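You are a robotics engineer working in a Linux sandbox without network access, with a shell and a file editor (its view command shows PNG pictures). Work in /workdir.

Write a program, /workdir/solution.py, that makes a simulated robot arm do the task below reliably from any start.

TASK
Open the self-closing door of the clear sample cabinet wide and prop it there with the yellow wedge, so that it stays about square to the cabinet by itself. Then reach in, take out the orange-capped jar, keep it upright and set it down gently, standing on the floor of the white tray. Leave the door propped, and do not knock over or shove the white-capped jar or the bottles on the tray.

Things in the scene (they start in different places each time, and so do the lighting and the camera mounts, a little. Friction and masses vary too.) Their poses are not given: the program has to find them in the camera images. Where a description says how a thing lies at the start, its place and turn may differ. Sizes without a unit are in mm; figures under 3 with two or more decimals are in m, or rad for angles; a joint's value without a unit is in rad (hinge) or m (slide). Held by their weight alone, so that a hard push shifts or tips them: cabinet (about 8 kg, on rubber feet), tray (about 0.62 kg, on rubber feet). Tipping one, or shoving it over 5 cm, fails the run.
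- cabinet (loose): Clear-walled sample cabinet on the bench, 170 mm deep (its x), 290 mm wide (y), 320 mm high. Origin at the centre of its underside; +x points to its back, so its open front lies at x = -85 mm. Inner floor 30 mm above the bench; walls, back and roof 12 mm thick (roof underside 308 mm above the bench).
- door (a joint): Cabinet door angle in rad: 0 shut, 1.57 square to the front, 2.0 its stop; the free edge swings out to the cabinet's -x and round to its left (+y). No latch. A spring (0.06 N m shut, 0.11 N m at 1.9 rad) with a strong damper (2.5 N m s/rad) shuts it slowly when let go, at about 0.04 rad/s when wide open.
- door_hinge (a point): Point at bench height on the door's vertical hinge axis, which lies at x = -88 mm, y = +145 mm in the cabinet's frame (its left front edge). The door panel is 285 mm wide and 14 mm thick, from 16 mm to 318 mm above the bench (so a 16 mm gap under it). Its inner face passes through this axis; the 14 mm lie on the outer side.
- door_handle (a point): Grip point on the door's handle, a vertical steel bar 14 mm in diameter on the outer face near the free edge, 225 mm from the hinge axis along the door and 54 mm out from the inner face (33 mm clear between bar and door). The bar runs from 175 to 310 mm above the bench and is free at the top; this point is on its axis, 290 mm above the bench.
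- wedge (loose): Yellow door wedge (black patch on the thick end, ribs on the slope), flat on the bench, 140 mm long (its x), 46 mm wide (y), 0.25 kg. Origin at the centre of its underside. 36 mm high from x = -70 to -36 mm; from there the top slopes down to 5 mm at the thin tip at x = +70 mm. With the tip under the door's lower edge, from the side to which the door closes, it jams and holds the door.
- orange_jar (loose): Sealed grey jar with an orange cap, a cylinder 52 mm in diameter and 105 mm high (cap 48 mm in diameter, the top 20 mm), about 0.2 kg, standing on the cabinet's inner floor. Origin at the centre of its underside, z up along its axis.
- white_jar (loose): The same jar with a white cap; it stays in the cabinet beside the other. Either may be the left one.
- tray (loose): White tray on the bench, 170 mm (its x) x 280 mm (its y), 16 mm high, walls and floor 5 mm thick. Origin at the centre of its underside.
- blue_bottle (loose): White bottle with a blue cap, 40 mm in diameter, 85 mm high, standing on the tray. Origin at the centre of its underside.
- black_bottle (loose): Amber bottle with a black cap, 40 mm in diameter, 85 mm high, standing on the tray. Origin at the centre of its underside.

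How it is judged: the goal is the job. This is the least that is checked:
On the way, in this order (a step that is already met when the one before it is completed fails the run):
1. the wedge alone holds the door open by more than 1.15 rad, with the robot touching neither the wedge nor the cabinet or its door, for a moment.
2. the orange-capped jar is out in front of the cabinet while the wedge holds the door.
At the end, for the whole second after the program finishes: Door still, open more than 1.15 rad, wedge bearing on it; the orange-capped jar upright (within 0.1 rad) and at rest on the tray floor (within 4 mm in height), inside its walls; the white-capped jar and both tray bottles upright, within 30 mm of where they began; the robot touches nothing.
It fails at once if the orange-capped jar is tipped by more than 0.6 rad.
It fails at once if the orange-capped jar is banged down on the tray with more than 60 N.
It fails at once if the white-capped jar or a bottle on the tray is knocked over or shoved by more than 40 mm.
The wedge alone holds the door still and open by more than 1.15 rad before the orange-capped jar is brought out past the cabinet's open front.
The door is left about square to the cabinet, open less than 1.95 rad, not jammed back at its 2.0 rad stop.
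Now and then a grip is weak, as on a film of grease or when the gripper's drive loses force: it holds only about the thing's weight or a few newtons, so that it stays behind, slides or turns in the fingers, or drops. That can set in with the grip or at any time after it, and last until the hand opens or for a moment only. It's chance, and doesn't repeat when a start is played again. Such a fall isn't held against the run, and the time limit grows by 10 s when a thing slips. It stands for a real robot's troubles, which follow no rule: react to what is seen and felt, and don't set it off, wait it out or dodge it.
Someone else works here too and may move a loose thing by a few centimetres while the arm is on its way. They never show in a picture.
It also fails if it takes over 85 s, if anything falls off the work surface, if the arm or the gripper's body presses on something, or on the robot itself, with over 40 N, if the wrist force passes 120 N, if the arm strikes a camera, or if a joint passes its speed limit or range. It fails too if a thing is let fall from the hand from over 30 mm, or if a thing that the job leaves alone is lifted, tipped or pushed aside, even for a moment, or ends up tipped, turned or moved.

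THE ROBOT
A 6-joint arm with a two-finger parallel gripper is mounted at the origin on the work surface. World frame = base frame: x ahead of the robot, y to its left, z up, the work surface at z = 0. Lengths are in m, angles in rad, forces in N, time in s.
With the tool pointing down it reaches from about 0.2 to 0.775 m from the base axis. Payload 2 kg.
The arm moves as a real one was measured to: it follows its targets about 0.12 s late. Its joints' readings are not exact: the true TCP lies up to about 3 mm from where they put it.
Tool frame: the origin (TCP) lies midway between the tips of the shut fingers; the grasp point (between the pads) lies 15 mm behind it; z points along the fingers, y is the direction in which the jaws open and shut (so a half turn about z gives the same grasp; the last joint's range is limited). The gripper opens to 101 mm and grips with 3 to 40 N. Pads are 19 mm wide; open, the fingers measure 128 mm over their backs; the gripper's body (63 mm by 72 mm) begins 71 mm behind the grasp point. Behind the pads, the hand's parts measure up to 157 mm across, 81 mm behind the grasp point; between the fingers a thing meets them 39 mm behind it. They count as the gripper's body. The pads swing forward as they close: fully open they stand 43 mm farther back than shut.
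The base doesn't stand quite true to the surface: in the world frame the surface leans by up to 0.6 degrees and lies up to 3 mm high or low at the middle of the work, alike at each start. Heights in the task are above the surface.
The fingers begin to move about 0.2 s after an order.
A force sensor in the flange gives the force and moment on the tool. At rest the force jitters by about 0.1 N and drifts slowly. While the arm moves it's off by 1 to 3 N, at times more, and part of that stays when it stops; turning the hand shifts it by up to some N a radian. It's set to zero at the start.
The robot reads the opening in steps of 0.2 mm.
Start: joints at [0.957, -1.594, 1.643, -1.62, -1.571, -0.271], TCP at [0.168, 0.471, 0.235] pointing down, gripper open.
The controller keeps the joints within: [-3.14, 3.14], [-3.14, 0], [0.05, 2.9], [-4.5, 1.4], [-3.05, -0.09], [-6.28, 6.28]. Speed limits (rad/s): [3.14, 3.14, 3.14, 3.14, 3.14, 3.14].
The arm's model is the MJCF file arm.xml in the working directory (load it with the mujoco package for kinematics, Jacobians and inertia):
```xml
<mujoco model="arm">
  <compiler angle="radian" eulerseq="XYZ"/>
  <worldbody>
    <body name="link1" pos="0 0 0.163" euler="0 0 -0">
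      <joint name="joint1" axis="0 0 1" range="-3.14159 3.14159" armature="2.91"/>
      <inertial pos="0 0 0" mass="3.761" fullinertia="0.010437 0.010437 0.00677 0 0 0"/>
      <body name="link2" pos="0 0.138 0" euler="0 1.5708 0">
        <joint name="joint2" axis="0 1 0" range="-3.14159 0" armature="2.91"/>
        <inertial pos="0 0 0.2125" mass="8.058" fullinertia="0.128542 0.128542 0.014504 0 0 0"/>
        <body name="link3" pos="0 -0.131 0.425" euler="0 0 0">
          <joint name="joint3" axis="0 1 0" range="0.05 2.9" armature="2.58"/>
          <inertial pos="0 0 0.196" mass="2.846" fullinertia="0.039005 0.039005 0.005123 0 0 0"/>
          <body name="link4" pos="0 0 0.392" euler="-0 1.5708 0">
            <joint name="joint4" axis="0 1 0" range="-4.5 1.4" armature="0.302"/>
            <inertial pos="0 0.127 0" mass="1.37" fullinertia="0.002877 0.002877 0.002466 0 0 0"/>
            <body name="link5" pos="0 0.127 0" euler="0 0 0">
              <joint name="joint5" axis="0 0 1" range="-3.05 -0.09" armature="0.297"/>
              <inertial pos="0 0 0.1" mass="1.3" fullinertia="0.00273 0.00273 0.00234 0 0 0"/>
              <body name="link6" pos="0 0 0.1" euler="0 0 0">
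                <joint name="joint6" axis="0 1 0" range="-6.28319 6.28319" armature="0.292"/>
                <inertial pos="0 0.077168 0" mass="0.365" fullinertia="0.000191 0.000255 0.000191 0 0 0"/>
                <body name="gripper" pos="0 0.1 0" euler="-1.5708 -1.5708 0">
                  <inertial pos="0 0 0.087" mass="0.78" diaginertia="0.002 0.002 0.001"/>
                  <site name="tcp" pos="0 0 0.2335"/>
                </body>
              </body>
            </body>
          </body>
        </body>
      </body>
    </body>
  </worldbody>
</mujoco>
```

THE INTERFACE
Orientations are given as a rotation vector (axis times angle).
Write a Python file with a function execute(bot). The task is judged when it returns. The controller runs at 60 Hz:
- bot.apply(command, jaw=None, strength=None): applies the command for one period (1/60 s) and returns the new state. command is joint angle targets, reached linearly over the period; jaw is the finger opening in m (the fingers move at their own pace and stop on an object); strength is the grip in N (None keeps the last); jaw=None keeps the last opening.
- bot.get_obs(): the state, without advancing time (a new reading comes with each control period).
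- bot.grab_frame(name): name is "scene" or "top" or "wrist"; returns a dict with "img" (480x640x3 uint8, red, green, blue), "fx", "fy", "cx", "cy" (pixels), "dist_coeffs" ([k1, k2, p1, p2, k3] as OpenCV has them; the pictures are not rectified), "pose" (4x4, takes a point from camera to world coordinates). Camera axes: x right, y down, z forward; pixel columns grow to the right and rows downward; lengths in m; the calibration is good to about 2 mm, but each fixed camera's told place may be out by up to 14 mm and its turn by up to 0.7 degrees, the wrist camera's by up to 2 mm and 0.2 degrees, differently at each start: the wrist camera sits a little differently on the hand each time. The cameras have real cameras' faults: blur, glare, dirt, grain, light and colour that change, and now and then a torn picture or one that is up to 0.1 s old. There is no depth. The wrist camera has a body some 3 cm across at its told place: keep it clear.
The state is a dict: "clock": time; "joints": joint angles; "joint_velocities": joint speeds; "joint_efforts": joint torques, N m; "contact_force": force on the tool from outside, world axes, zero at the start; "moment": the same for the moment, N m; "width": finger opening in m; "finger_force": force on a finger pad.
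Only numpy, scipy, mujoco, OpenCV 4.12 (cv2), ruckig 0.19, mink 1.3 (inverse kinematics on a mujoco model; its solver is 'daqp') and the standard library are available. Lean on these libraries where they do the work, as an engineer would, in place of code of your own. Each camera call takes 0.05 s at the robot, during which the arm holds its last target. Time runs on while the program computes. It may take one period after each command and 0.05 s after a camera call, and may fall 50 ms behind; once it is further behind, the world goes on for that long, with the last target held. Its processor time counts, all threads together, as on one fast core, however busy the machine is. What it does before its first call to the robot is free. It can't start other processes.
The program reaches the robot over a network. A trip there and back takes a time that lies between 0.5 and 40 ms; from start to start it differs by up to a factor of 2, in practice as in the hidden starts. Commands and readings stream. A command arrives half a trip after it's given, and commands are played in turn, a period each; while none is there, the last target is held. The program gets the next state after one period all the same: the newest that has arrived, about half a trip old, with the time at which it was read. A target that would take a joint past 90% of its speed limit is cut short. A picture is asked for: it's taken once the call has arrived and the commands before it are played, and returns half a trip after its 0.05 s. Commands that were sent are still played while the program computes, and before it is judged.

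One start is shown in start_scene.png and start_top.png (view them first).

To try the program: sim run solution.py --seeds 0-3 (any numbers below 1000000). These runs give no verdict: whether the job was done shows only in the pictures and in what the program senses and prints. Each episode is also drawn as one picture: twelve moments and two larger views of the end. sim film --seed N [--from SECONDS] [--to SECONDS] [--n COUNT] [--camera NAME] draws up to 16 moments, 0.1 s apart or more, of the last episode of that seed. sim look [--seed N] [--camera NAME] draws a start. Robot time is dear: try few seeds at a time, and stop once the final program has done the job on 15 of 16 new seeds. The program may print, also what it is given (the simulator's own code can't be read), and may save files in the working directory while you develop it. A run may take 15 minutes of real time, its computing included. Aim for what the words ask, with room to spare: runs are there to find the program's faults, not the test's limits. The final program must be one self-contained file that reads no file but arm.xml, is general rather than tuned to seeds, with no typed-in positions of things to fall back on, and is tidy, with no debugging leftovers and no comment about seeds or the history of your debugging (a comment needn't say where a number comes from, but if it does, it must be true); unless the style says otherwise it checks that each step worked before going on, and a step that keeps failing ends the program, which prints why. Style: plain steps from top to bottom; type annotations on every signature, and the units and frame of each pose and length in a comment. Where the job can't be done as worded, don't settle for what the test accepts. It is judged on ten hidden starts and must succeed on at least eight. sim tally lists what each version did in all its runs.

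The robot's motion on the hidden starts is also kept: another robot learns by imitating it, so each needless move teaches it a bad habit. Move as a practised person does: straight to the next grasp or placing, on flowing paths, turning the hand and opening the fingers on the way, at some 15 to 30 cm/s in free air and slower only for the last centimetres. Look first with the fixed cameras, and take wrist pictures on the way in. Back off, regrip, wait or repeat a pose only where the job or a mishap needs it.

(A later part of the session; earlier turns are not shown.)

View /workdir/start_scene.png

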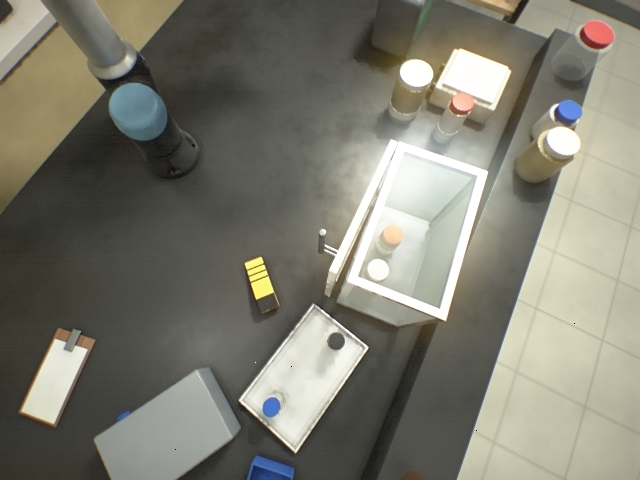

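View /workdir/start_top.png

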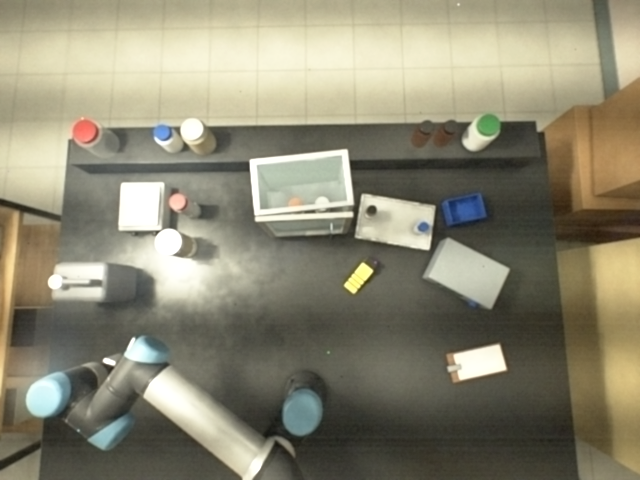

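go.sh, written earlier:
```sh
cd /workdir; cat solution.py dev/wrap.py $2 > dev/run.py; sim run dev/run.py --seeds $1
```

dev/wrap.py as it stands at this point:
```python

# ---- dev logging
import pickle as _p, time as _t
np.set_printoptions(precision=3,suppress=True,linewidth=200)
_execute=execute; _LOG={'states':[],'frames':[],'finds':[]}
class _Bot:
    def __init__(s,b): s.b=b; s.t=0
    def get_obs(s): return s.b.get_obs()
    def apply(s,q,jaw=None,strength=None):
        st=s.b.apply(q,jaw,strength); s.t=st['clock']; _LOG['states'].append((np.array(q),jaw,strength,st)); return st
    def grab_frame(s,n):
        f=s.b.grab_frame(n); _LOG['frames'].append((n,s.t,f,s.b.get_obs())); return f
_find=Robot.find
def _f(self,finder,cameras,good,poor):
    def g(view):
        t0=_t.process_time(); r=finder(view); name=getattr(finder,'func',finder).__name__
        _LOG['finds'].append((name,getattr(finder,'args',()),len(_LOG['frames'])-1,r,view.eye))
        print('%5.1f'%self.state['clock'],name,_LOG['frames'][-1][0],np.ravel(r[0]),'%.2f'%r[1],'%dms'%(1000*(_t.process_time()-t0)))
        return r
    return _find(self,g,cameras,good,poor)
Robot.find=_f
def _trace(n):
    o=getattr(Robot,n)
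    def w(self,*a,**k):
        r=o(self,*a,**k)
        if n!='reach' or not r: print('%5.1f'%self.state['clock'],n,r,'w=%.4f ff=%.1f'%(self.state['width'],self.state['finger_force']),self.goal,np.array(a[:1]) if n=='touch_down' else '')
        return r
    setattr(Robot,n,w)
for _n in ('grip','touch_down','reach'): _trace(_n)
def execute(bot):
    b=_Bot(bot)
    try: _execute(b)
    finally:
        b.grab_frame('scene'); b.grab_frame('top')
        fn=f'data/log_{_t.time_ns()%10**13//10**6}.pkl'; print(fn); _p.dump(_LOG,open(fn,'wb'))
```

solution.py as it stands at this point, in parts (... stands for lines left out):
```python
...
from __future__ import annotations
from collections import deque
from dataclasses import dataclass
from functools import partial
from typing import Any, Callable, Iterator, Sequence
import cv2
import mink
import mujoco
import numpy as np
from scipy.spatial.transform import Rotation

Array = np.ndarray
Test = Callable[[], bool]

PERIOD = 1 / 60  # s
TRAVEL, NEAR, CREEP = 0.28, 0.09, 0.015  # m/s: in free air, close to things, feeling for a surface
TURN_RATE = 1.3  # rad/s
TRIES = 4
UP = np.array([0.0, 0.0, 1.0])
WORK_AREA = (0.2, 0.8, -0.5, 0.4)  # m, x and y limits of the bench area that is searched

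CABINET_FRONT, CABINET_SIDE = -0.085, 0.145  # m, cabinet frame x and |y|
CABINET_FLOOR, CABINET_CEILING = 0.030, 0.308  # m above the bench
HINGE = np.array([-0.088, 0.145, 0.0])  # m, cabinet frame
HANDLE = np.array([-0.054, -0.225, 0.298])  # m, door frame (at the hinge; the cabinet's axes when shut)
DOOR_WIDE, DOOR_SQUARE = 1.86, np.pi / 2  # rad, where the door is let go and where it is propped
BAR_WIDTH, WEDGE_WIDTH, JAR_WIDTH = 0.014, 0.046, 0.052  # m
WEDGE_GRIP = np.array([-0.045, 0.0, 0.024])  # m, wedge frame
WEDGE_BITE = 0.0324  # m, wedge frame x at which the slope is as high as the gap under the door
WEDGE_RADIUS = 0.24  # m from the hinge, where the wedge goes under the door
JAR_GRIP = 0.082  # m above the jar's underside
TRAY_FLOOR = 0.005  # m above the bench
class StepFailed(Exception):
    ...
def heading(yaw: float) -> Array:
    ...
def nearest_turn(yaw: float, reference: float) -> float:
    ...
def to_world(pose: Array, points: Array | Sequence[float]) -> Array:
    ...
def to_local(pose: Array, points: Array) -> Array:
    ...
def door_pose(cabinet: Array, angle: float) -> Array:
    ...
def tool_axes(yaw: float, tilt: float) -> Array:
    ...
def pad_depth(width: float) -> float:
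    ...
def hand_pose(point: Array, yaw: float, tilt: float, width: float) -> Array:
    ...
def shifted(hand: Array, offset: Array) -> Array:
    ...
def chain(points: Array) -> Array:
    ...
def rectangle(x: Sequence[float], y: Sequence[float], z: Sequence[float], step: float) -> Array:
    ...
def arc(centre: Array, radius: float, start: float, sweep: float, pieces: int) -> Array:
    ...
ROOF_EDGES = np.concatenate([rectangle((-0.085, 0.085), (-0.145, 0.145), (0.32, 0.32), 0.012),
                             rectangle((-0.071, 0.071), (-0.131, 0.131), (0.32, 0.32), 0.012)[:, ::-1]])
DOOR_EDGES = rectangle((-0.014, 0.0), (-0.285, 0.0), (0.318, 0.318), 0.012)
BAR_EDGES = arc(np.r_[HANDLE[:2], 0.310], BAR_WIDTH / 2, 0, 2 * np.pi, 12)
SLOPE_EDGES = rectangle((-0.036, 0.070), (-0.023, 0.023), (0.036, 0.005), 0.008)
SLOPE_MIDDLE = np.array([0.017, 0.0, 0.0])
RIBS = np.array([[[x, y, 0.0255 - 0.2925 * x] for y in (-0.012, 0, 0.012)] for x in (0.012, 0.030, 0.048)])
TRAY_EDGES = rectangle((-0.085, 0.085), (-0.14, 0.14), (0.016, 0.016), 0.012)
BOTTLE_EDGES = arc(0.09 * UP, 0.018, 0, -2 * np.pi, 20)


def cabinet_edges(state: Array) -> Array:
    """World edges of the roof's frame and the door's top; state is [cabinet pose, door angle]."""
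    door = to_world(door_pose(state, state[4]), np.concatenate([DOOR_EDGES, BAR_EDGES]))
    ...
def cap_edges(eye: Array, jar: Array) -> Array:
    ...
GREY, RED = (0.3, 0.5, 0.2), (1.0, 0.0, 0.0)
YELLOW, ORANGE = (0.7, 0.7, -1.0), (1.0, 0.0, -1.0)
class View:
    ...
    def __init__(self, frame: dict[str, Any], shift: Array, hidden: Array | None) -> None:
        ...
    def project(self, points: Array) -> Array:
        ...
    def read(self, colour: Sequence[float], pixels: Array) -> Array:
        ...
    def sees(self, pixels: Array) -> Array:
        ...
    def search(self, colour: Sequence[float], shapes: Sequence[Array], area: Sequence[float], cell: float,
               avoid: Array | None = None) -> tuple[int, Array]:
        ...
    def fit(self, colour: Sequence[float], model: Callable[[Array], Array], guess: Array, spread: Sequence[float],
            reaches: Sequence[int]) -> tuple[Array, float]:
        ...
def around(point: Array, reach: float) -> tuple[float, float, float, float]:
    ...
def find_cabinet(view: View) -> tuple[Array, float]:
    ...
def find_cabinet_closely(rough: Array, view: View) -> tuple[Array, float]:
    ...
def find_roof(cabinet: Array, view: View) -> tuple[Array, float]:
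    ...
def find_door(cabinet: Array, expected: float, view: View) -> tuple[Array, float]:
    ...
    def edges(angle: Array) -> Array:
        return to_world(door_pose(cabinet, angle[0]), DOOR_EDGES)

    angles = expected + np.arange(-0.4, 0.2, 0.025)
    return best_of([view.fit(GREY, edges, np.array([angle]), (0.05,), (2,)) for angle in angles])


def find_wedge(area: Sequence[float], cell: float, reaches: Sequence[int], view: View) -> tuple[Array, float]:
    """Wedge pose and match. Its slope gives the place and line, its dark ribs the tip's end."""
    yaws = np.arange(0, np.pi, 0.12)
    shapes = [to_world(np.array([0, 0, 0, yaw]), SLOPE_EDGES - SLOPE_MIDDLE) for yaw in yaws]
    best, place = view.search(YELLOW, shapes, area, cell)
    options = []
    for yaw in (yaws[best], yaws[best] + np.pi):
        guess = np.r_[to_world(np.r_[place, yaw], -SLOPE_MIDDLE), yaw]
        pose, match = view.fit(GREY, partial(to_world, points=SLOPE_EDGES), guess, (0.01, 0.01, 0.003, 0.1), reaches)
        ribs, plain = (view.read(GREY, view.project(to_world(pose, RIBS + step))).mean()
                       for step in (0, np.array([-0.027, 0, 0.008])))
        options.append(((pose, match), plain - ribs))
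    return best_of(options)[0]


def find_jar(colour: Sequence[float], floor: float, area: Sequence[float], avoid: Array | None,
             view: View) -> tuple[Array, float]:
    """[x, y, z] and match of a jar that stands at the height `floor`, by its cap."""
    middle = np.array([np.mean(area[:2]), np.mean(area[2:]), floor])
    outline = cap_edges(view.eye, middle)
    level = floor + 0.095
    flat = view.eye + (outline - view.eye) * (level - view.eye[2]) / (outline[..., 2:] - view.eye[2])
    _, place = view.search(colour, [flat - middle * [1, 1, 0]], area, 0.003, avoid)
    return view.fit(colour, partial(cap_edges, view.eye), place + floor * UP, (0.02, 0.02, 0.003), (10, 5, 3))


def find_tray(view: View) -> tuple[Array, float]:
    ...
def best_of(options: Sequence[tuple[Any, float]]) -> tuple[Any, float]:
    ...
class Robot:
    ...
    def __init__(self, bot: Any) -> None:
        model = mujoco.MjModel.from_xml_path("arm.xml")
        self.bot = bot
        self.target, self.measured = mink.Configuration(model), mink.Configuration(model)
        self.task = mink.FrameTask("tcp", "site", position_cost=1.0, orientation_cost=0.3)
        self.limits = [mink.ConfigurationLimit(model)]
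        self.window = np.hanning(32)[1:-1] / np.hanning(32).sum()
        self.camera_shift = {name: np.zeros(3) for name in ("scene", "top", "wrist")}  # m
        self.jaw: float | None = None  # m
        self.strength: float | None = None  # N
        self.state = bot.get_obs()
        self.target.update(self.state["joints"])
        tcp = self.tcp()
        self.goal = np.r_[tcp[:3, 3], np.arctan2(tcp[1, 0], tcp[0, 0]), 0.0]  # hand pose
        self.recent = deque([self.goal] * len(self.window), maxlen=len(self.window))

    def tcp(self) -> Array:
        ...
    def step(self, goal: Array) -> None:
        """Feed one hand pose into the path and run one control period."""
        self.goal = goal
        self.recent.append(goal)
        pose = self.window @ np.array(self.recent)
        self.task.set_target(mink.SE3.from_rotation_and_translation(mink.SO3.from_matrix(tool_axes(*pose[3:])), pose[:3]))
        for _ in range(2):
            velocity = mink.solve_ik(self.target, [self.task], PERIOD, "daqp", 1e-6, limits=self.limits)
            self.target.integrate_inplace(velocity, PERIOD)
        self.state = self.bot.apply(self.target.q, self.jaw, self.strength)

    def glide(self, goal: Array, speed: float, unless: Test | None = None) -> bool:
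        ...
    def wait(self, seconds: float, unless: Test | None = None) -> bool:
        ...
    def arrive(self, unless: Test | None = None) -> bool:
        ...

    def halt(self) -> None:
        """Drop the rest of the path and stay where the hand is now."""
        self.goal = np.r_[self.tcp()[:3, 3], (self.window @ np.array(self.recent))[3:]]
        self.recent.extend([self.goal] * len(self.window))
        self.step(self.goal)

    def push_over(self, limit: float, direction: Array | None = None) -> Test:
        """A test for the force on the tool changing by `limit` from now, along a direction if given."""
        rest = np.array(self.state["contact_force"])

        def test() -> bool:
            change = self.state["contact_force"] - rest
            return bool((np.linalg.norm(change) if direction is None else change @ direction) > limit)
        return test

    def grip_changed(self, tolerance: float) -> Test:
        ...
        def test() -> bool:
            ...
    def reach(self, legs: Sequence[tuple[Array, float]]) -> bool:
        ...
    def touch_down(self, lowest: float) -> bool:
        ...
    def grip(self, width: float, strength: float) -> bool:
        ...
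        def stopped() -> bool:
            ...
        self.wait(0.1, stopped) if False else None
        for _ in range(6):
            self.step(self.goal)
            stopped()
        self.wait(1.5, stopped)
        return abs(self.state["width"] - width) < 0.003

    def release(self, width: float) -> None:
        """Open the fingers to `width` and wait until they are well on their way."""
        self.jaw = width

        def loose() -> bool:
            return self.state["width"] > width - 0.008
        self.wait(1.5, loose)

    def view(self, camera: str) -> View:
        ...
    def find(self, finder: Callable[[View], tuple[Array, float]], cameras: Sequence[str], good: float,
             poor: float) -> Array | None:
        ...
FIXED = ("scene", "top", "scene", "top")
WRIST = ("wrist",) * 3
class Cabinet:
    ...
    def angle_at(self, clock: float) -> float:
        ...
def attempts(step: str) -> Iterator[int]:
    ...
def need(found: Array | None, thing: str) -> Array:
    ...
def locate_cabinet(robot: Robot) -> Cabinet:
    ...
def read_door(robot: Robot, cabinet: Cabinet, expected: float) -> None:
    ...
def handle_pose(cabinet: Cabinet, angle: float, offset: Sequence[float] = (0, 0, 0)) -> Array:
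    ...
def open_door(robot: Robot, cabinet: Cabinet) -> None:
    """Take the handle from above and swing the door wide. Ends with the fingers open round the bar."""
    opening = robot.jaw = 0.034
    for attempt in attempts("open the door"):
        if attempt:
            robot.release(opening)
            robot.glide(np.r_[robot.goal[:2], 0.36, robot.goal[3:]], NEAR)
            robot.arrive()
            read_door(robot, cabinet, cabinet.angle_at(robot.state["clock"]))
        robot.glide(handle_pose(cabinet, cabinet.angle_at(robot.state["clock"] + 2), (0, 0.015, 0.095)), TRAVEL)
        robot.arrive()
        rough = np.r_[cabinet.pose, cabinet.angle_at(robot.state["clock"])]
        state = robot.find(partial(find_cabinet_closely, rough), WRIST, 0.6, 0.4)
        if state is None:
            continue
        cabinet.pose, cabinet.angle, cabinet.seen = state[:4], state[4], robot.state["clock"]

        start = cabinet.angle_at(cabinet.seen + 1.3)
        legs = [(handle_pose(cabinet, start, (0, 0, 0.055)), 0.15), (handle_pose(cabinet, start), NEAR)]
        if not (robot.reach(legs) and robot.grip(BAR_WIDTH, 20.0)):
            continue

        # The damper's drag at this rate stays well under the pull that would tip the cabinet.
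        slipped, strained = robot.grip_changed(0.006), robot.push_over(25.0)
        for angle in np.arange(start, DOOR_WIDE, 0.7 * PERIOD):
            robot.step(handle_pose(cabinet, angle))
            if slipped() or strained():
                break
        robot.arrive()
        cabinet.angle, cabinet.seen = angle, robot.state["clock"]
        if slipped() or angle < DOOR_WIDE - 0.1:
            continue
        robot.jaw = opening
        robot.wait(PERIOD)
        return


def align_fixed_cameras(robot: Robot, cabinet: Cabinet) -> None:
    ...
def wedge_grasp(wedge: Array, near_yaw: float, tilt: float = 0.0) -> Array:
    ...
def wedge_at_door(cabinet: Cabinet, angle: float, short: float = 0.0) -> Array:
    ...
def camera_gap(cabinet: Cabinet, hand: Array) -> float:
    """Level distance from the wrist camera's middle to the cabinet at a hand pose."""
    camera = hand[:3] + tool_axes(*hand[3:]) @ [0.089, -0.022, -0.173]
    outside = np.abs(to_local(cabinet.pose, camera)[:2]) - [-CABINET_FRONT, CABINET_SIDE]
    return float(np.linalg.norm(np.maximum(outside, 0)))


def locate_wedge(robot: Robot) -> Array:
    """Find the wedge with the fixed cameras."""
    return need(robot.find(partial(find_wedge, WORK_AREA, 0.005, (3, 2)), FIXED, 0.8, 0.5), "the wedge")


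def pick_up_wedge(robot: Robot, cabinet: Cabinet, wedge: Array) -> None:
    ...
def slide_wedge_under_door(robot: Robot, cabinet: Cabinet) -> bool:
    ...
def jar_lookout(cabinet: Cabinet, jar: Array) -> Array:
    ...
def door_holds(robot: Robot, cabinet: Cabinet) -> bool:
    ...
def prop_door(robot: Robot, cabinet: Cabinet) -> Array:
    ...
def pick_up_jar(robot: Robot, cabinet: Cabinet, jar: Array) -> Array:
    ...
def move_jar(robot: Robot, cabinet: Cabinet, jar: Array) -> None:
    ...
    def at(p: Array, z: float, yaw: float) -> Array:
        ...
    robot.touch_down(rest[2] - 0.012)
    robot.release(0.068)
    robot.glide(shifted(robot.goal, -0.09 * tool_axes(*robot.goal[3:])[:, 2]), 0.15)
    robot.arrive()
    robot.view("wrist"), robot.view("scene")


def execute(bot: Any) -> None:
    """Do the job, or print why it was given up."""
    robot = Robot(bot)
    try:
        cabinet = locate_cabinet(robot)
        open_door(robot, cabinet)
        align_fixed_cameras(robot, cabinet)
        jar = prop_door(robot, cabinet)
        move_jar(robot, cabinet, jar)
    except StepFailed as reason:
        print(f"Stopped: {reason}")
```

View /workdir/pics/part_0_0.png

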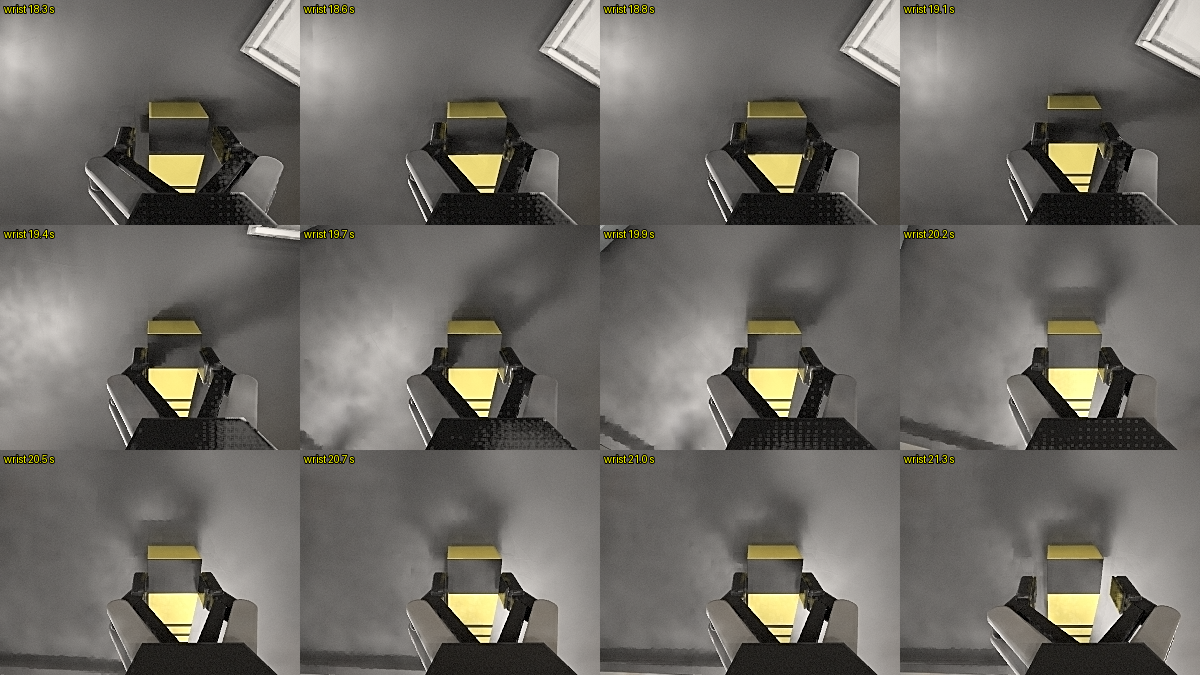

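```bash
cd /workdir; cat > dev/edit1.py <<'E'
s=open('solution.py').read()
def between(a,b,new):
    global s
    i=s.index(a); j=s.index(b,i); s=s[:i]+new+s[j:]

between('def find_wedge(','def find_jar(','''def find_slope(yaws: Array, area: Sequence[float], cell: float, view: View) -> Array:
    """Rough wedge pose, at one of the yaws, from its yellow slope."""
    shapes = [to_world(np.array([0, 0, 0, yaw]), SLOPE_EDGES - SLOPE_MIDDLE) for yaw in yaws]
    best, place = view.search(YELLOW, shapes, area, cell)
    return np.r_[to_world(np.r_[place, yaws[best]], -SLOPE_MIDDLE), yaws[best]]


def find_wedge(view: View) -> tuple[Array, float]:
    """Wedge pose and match, from a fixed camera. The dark ribs tell which end is the tip."""
    rough = find_slope(np.arange(0, np.pi, 0.12), WORK_AREA, 0.005, view)
    options = []
    for guess in (rough, np.r_[to_world(rough, 2 * SLOPE_MIDDLE), rough[3] + np.pi]):
        pose, match = view.fit(GREY, partial(to_world, points=SLOPE_EDGES), guess, (0.01, 0.01, 0.003, 0.1), (3, 2))
        ribs, plain = (view.read(GREY, view.project(to_world(pose, points))).mean() for points in (RIBS, PLAIN_SLOPE))
        options.append(((pose, match), plain - ribs))
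    return best_of(options)[0]


def find_wedge_closely(rough: Array, view: View) -> tuple[Array, float]:
    """Wedge pose and match, from the wrist camera above a rough pose."""
    guess = find_slope(rough[3] + np.arange(-0.7, 0.71, 0.07), around(to_world(rough, SLOPE_MIDDLE), 0.07), 0.003, view)
    return view.fit(GREY, partial(to_world, points=SLOPE_EDGES), guess, (0.01, 0.01, 0.003, 0.1), (10, 5, 2))


''')
s=s.replace("TRAY_EDGES = rect","PLAIN_SLOPE = RIBS + [-0.027, 0, 0.008]\nTRAY_EDGES = rect")

between('    def push_over(','    def release(','''    def jolted(self, limit: float, axes: slice = slice(0, 3)) -> bool:
        """Whether the force along the world axes just changed by `limit`; the sensor's drift is slower."""
        return bool(np.linalg.norm((self.forces[-1] - np.mean(list(self.forces)[:6], axis=0))[axes]) > limit)

    def bumped(self) -> bool:
        """Whether the hand just ran into something."""
        return self.jolted(10.0)

    def landed(self) -> bool:
        """Whether the held thing just met a surface."""
        return self.jolted(4.5, slice(2, 3))

    def slipping(self) -> bool:
        """Whether the fingers have lost the force or the opening with which they gripped."""
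        width, force = self.held
        return abs(self.state["width"] - width) > 0.0025 or self.state["finger_force"] < 0.6 * force

    def follow(self, legs: Sequence[tuple[Array, float]], unless: Test) -> bool:
        """Run (hand pose, speed) legs in turn. False if `unless` cut them short."""
        return all(self.glide(goal, speed, unless) for goal, speed in legs)

    def reach(self, legs: Sequence[tuple[Array, float]]) -> bool:
        """Run (hand pose, speed) legs to a stop. False if the hand bumped into something."""
        if self.follow(legs, self.bumped) and self.arrive(self.bumped):
            return True
        self.halt()
        return False

    def touch_down(self, rest: Array) -> float:
        """Lower the held thing until it meets a surface, which it should at the hand pose `rest`.

        Returns how far above that pose the hand stopped.
        """
        legs = [(shifted(rest, -0.008 * UP), CREEP)]
        if self.goal[2] > rest[2] + 0.007:
            legs.insert(0, (shifted(rest, 0.007 * UP), LOWER))
        if not (self.follow(legs, self.landed) and self.arrive(self.landed)):
            self.halt()
        return self.goal[2] - rest[2]

    def grip(self, width: float, strength: float) -> bool:
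        """Close the fingers. True if they stop on something about `width` across."""
        def pressing() -> bool:
            return self.state["finger_force"] > 0.7 * strength

        self.jaw, self.strength = 0.0, strength
        self.wait(0.9, pressing)
        self.wait(0.08)
        self.held = (self.state["width"], self.state["finger_force"])
        return abs(self.state["width"] - width) < 0.003

''')
s=s.replace('''        self.state = self.bot.apply(self.target.q, self.jaw, self.strength)
''','''        self.state = self.bot.apply(self.target.q, self.jaw, self.strength)
        self.forces.append(np.array(self.state["contact_force"]))
''')
s=s.replace('''        self.state = bot.get_obs()
''','''        self.held = (0.0, 0.0)  # opening (m) and finger force (N) of the last grip
        self.state = bot.get_obs()
        self.forces = deque([np.array(self.state["contact_force"])] * 18, maxlen=18)  # N, the last 0.3 s
''')
s=s.replace("TRAVEL, NEAR, CREEP = 0.28, 0.09, 0.015  # m/s: in free air, close to things, feeling for a surface",
"TRAVEL, NEAR = 0.28, 0.09  # m/s: in free air, and close to things\nLOWER, CREEP = 0.028, 0.015  # m/s: lowering a held thing, and feeling for the surface")
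s=s.replace('''        slipped, strained = robot.grip_changed(0.006), robot.push_over(25.0)
''','').replace("if slipped() or strained():","if robot.slipping() or robot.jolted(20.0):").replace("if slipped() or angle <","if angle <")

between('def locate_wedge(','def execute(','''def door_gap(cabinet: Cabinet, point: Array) -> float:
    """How far a point lies from the plane of the door's inner face, on the side to which it closes."""
    return to_local(door_pose(cabinet.pose, cabinet.angle), point)[0]


def pick_up_wedge(robot: Robot, cabinet: Cabinet, wedge: Array) -> Array:
    """Grip the wedge, which lies near a rough thing pose. Returns the pose at which it was gripped."""
    opening = 0.072
    for _ in attempts("pick up the wedge"):
        robot.jaw = opening
        grasp = wedge_grasp(wedge, -0.5)
        ahead = np.clip(door_gap(cabinet, grasp[:3]) - 0.11, 0, 0.055) if robot.goal[2] < 0.3 else 0.055
        lookout = shifted(grasp, ahead * heading(wedge[3]) + 0.11 * UP)
        if robot.goal[2] > 0.3:
            robot.glide(shifted(lookout, 0.08 * UP), TRAVEL)
        robot.glide(lookout, TRAVEL)
        robot.arrive()
        seen = robot.find(partial(find_wedge_closely, wedge), WRIST, 0.7, 0.5)
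        if seen is None:
            wedge = need(robot.find(find_wedge, FIXED, 0.8, 0.5), "the wedge")
            continue
        wedge = seen

        # Too near the cabinet for the camera, the wedge is first drawn clear with the hand leaning away.
        cramped = camera_gap(cabinet, wedge_grasp(wedge, lookout[3])) < 0.028
        grasp = wedge_grasp(wedge, lookout[3], -0.45 if cramped else 0.0)
        if robot.reach([(shifted(grasp, 0.045 * UP), 0.2), (grasp, NEAR)]) and robot.grip(WEDGE_WIDTH, 35.0):
            if not cramped:
                return wedge
            draw = 0.08 * heading(wedge[3])
            robot.reach([(shifted(grasp, draw + 0.002 * UP), 0.15)])
            wedge = wedge + np.r_[draw, 0]
        robot.release(opening)
        robot.glide(shifted(robot.goal, 0.04 * UP), 0.15)


def carry_wedge(robot: Robot, cabinet: Cabinet) -> bool:
    """Set the held wedge down with its tip just short of the door. False if it slipped on the way."""
    def trouble() -> bool:
        return robot.slipping() or robot.jolted(8.0, slice(2, 3))

    bench, lift = robot.goal[2], 0.02 * UP
    seconds = 2.0 + np.linalg.norm((wedge_at_door(cabinet, DOOR_SQUARE, 0.05) - robot.goal)[:3]) / TRAVEL
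    angle = min(DOOR_SQUARE, cabinet.angle_at(robot.state["clock"] + seconds))
    if angle < 0.9:
        raise StepFailed("the door has shut too far to get the wedge behind it")
    landing = wedge_at_door(cabinet, angle, 0.04)
    legs = [(shifted(robot.goal, lift), NEAR), (shifted(wedge_at_door(cabinet, angle, 0.08), 0.8 * lift), TRAVEL),
            (shifted(landing, 0.007 * UP), 0.11)]
    robot.wait(0.1)
    carried = robot.follow(legs, trouble)
    if not carried:
        if robot.landed():
            robot.halt()
        if robot.state["width"] < 0.02:
            return False
    high = robot.touch_down(np.r_[robot.goal[:2], (bench + landing[2]) / 2, robot.goal[3:]])
    return carried and abs(high) < 0.007 and not robot.slipping()


def push_wedge_home(robot: Robot, cabinet: Cabinet) -> bool:
    """Slide the held wedge under the door, pushing that back to square if need be. False if it slipped."""
    angle = min(DOOR_SQUARE, nearest_turn(cabinet.pose[3] - robot.goal[3], DOOR_SQUARE))
    skim = robot.goal[2] + 0.0015
    poses = [wedge_at_door(cabinet, along) for along in np.linspace(angle, DOOR_SQUARE, 4)]
    robot.wait(0.1)
    robot.follow([(np.r_[pose[:2], skim, pose[3:]], 0.06) for pose in poses], robot.slipping)
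    robot.arrive()
    return not robot.slipping()


def jar_grasp(jar: Array, yaw: float, tilt: float) -> Array:
    """Hand pose on a jar whose underside is at [x, y, z]."""
    return hand_pose(jar + JAR_GRIP * UP, yaw, tilt, JAR_WIDTH)


def go_to_jar(robot: Robot, jar: Array, yaw: float) -> None:
    """Stop where the wrist camera sees a jar at [x, y, z], on the way in to it."""
    robot.glide(shifted(jar_grasp(jar, yaw, 0.65), 0.075 * heading(yaw) + 0.07 * UP), TRAVEL)
    robot.arrive()


def door_holds(robot: Robot, cabinet: Cabinet) -> bool:
    """Watch the door until it stands still near square (True) or has shut well past that (False)."""
    while True:
        before, since = cabinet.angle, cabinet.seen
        read_door(robot, cabinet, cabinet.angle)
        if cabinet.angle < DOOR_SQUARE - 0.2:
            return False
        if before - cabinet.angle < 0.02 * (cabinet.seen - since):
            return True
        robot.wait(0.8)


def prop_door(robot: Robot, cabinet: Cabinet) -> Array:
    """Wedge the door square. Ends on the way in to the orange-capped jar and returns its rough [x, y, z]."""
    wedge = need(robot.find(find_wedge, FIXED, 0.8, 0.5), "the wedge")
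    robot.release(robot.jaw)
    robot.glide(shifted(robot.goal, 0.075 * UP), 0.2)
    robot.glide(shifted(robot.goal, 0.12 * heading(door_pose(cabinet.pose, cabinet.angle)[3])), TRAVEL)
    for attempt in attempts("prop the door"):
        wedge = pick_up_wedge(robot, cabinet, wedge)
        at_door = attempt and door_gap(cabinet, to_world(wedge, [0.07, 0, 0])) < 0.06
        placed = (at_door or carry_wedge(robot, cabinet)) and push_wedge_home(robot, cabinet)
        wedge = np.r_[robot.goal[:2], 0, robot.goal[3] + np.pi]
        wedge[:2] = to_world(wedge, -WEDGE_GRIP)[:2]

        # The fixed cameras look while the fingers open.
        robot.jaw = 0.066
        robot.wait(PERIOD)
        read_door(robot, cabinet, DOOR_SQUARE if placed else cabinet.angle_at(robot.state["clock"]))
        inside = partial(find_jar, ORANGE, cabinet.pose[2] + CABINET_FLOOR, around(cabinet.pose, 0.09), None)
        jar = need(robot.find(inside, FIXED[:2], 0.4, 0.0), "the orange-capped jar")
        robot.release(robot.jaw)
        robot.glide(shifted(robot.goal, 0.06 * UP), 0.2)
        if placed:
            go_to_jar(robot, jar, cabinet.pose[3] - np.pi)
            if door_holds(robot, cabinet):
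                return jar


def pick_up_jar(robot: Robot, cabinet: Cabinet, jar: Array) -> Array:
    """Grip the orange-capped jar from its lookout; jar is its rough [x, y, z]. Returns where it stands."""
    rough = jar
    jar = need(robot.find(partial(find_jar, ORANGE, jar[2], around(jar, 0.07), None), WRIST, 0.6, 0.4), "the jar")
    robot.find(partial(find_jar, GREY, rough[2], around(to_world(cabinet.pose, [-0.03, 0, 0]), 0.08), jar), WRIST[:1], 0.6, 0.4)
    depth, headroom = to_local(cabinet.pose, jar)[0] - CABINET_FRONT, 0.183
    tilt = max(0.62, np.arctan2(depth, headroom) + np.arcsin(0.06 / np.hypot(depth, headroom)))
    yaw = cabinet.pose[3] - np.pi
    grasp = jar_grasp(jar, yaw, tilt)
    if not (robot.reach([(shifted(grasp, -0.06 * tool_axes(yaw, tilt)[:, 2]), 0.15), (grasp, NEAR)]) and robot.grip(JAR_WIDTH, 25.0)):
        raise StepFailed("jar")
    return jar


def move_jar(robot: Robot, cabinet: Cabinet, jar: Array) -> None:
    """Move the jar."""
    jar = pick_up_jar(robot, cabinet, jar)
    tilt, yaw = robot.goal[4], robot.goal[3]
    robot.view("wrist")
    tray, *bottles = need(robot.find(find_tray, FIXED, 0.7, 0.4), "the tray")
    bottles = to_local(tray, np.array(bottles)[:, :3])
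    spot = np.array([-0.02, bottles[:, 1].mean(), 0])

    def at(p: Array, z: float, yaw: float) -> Array:
        return jar_grasp(np.r_[p[:2], z], yaw, tilt)
    local = to_local(cabinet.pose, jar)
    out = to_world(cabinet.pose, [CABINET_FRONT - 0.06, local[1], 0])
    tyaw = tray[3] - np.pi
    robot.glide(at(jar, jar[2] + 0.012, yaw), NEAR)
    robot.glide(at(out, jar[2] + 0.012, yaw), 0.15)
    robot.glide(at(to_world(tray, [-0.14, 0.14, 0]), 0.03, tyaw), 0.22)
    robot.glide(at(to_world(tray, [-0.13, spot[1], 0]), 0.03, tyaw), 0.22)
    robot.arrive()
    robot.view("wrist")
    robot.find(find_tray, FIXED, 0.7, 0.4)
    robot.glide(at(to_world(tray, spot), 0.03, tyaw), 0.15)
    robot.touch_down(at(to_world(tray, spot), jar[2] - CABINET_FLOOR + TRAY_FLOOR, tyaw))
    robot.release(0.068)
    robot.glide(shifted(robot.goal, -0.09 * tool_axes(*robot.goal[3:])[:, 2]), 0.15)
    robot.arrive()
    robot.view("wrist")


''')
s=s.replace("partial(find_cabinet_closely, rough), WRIST, 0.6, 0.4","partial(find_cabinet_closely, rough), WRIST, 0.5, 0.3")
open('solution.py','w').write(s)
E
python dev/edit1.py; sed -i "s/np.array(a\[:1\]) if n=='touch_down' else ''//" dev/wrap.py; sh dev/go.sh 1-3
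```

```text
seed 1: ran (40.38 s, 0.17 s of it while the program computed)
  peaks (forces smoothed over 0.04 s; joint_speed as a share of its limit): {'wrist_N': 28.61, 'joint_speed': 0.55}
  printed:
      0.0 find_cabinet scene [ 0.709  0.08  -0.006 -0.005  0.037] 0.98 123ms
      2.9 find_cabinet_closely wrist [ 0.702  0.086 -0.001  0.006  0.024] 0.43 11ms
      2.9 find_cabinet_closely wrist [ 0.702  0.085 -0.001  0.     0.02 ] 0.38 15ms
      2.9 find_cabinet_closely wrist [ 0.702  0.086 -0.001  0.009  0.022] 0.40 11ms
      5.0 grip True w=0.0130 ff=18.0 [0.561 0.005 0.282 1.577 0.   ]
      8.2 find_roof scene [ 0.708  0.08  -0.006 -0.003] 0.91 3ms
      8.2 find_roof top [ 0.692  0.098 -0.     0.004] 0.91 3ms
      8.2 find_wedge scene [ 0.444 -0.229  0.     3.153] 1.00 22ms
     12.0 find_wedge_closely wrist [ 0.444 -0.231  0.001  3.155] 1.00 9ms
     14.1 grip True w=0.0453 ff=35.3 [ 0.489 -0.23   0.003  0.013  0.   ]
     14.5 touch_down 0.0021223260895614354 w=0.0453 ff=34.6 [ 0.489 -0.23   0.005  0.013  0.   ]
     14.5 find_door scene [1.605] 1.00 7ms
     14.5 find_jar scene [0.677 0.035 0.029] 0.65 2ms
     15.9 find_wedge_closely wrist [ 0.443 -0.229  0.001  3.174] 1.00 7ms
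     18.0 grip True w=0.0453 ff=35.2 [ 0.488 -0.227  0.003  0.033  0.   ]
     20.1 touch_down 0.0076368014113982405 w=0.0451 ff=39.8 [ 0.411  0.051  0.01  -1.324  0.   ]
     20.1 find_door scene [1.393] 1.00 8ms
     20.1 find_jar scene [0.676 0.035 0.029] 0.65 3ms
     21.5 find_wedge_closely wrist [0.413 0.058 0.    1.814] 0.56 7ms
     21.5 find_wedge_closely wrist [0.413 0.058 0.    1.814] 0.56 7ms
     21.5 find_wedge_closely wrist [0.413 0.058 0.    1.814] 0.56 9ms
     24.2 grip False w=-0.0000 ff=0.0 [ 0.424  0.015  0.002 -1.327  0.   ]
     26.1 find_wedge_closely wrist [ 0.413  0.057 -0.     1.813] 0.57 10ms
     26.1 find_wedge_closely wrist [ 0.413  0.057 -0.     1.815] 0.57 9ms
     26.1 find_wedge_closely wrist [ 0.413  0.057 -0.     1.814] 0.57 10ms
     28.8 grip False w=-0.0000 ff=0.0 [ 0.424  0.013  0.002 -1.328  0.   ]
     30.7 find_wedge_closely wrist [ 0.413  0.056 -0.     1.814] 0.57 6ms
     30.7 find_wedge_closely wrist [ 0.413  0.056 -0.     1.814] 0.57 9ms
     30.7 find_wedge_closely wrist [ 0.413  0.056 -0.     1.814] 0.57 7ms
     33.3 grip False w=-0.0000 ff=0.0 [ 0.424  0.013  0.002 -1.328  0.   ]
     35.2 find_wedge_closely wrist [ 0.413  0.056 -0.     1.813] 0.57 9ms
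     35.2 find_wedge_closely wrist [ 0.413  0.056 -0.     1.814] 0.57 9ms
     35.2 find_wedge_closely wrist [ 0.413  0.056 -0.     1.814] 0.57 9ms
     37.9 grip False w=-0.0000 ff=0.0 [ 0.424  0.013  0.002 -1.328  0.   ]
    Stopped: could not pick up the wedge in 4 tries
    data/log_349138.pkl
seed 2: ran (22.18 s, 0.12 s of it while the program computed)
  peaks (forces smoothed over 0.04 s; joint_speed as a share of its limit): {'wrist_N': 1.07, 'joint_speed': 0.23}
  printed:
      0.0 find_cabinet scene [ 0.697  0.176 -0.002 -0.109  0.017] 0.85 126ms
      2.6 find_cabinet_closely wrist [ 0.703  0.204 -0.    -0.11  -0.002] 0.66 15ms
      5.1 grip False w=-0.0000 ff=0.0 [0.553 0.14  0.282 1.461 0.   ]
      7.0 find_door scene [0.014] 0.37 11ms
      7.0 find_door top [0.213] 0.40 8ms
      7.8 find_cabinet_closely wrist [ 0.683  0.194  0.    -0.108  0.19 ] 0.43 22ms
      7.8 find_cabinet_closely wrist [ 0.689  0.243  0.    -0.109  0.127] 0.39 21ms
      7.8 find_cabinet_closely wrist [ 0.689  0.243  0.    -0.109  0.126] 0.39 25ms
     10.5 grip False w=-0.0000 ff=0.0 [0.5   0.144 0.282 1.307 0.   ]
     12.3 find_door scene [-0.133] 0.37 10ms
     12.3 find_door top [0.076] 0.40 10ms
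     13.2 find_cabinet_closely wrist [ 0.703  0.21   0.    -0.111 -0.001] 0.59 23ms
     15.7 grip False w=-0.0000 ff=0.0 [0.553 0.146 0.282 1.46  0.   ]
     17.5 find_door scene [0.012] 0.44 9ms
     17.5 find_door top [-0.144] 0.40 10ms
     18.3 find_cabinet_closely wrist [ 0.705  0.224 -0.    -0.11  -0.001] 0.57 16ms
     20.8 grip False w=-0.0000 ff=0.0 [0.555 0.16  0.282 1.461 0.   ]
    Stopped: could not open the door in 4 tries
    data/log_329536.pkl
seed 3: ran (27.62 s, 0.12 s of it while the program computed)
  peaks (forces smoothed over 0.04 s; joint_speed as a share of its limit): {'wrist_N': 7.91, 'joint_speed': 0.35}; upsets: ['wedge was moved 25 mm at 10.6 s']
  printed:
      0.0 find_cabinet scene [ 0.677  0.116 -0.008  0.025  0.041] 0.99 123ms
      2.8 find_cabinet_closely wrist [ 0.676  0.114 -0.001  0.018 -0.001] 0.58 14ms
      4.8 grip True w=0.0130 ff=18.2 [0.536 0.031 0.282 1.589 0.   ]
      8.0 find_roof scene [ 0.677  0.116 -0.008  0.024] 1.00 3ms
      8.0 find_roof top [ 0.683  0.102 -0.     0.013] 0.65 0ms
      8.0 find_wedge scene [ 0.402 -0.18   0.     2.255] 1.00 21ms
     11.6 find_wedge_closely wrist [ 0.391 -0.157  0.001  2.236] 1.00 6ms
     13.6 grip True w=0.0453 ff=33.9 [ 0.419 -0.192  0.003 -0.906  0.   ]
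     13.8 touch_down 0.0008656387252943439 w=0.0459 ff=7.2 [ 0.419 -0.192  0.004 -0.906  0.   ]
     13.8 find_door scene [1.608] 0.94 9ms
     13.8 find_jar scene [0.651 0.023 0.029] 0.32 2ms
     13.8 find_jar top [0.675 0.059 0.029] 0.56 2ms
     15.3 find_wedge_closely wrist [ 0.393 -0.155  0.001  2.237] 1.00 5ms
     17.4 grip True w=0.0453 ff=33.8 [ 0.421 -0.191  0.004 -0.905  0.   ]
     17.8 touch_down 0.0017747043961849392 w=0.0453 ff=34.4 [ 0.42  -0.191  0.005 -0.905  0.   ]
     17.8 find_door scene [1.454] 0.94 10ms
     17.8 find_jar scene [0.652 0.024 0.029] 0.32 1ms
     17.8 find_jar top [0.677 0.06  0.029] 0.47 3ms
     19.2 find_wedge_closely wrist [ 0.393 -0.154  0.001  2.249] 1.00 7ms
     21.3 grip True w=0.0453 ff=33.8 [ 0.422 -0.189  0.004 -0.892  0.   ]
     21.7 touch_down 0.001518163125306558 w=0.0453 ff=34.4 [ 0.421 -0.189  0.004 -0.892  0.   ]
     21.7 find_door scene [1.308] 0.96 9ms
     21.7 find_jar scene [0.651 0.025 0.029] 0.32 1ms
     21.7 find_jar top [0.677 0.058 0.029] 0.62 3ms
     23.1 find_wedge_closely wrist [ 0.394 -0.153  0.001  2.263] 1.00 7ms
     25.2 grip True w=0.0453 ff=33.8 [ 0.423 -0.187  0.004 -0.879  0.   ]
     25.6 touch_down 0.0016072926923806768 w=0.0453 ff=34.4 [ 0.423 -0.187  0.004 -0.879  0.   ]
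     25.6 find_door scene [1.168] 0.98 9ms
     25.6 find_jar scene [0.652 0.024 0.029] 0.29 3ms
     25.6 find_jar top [0.675 0.06  0.029] 0.68 2ms
    Stopped: could not prop the door in 4 tries
    data/log_338606.pkl
seed 1 drawn, picture: /workdir/pics/film_21_1.png
seed 2 drawn, picture: /workdir/pics/film_21_2.png
seed 3 drawn, picture: /workdir/pics/film_21_3.png
3 run
```

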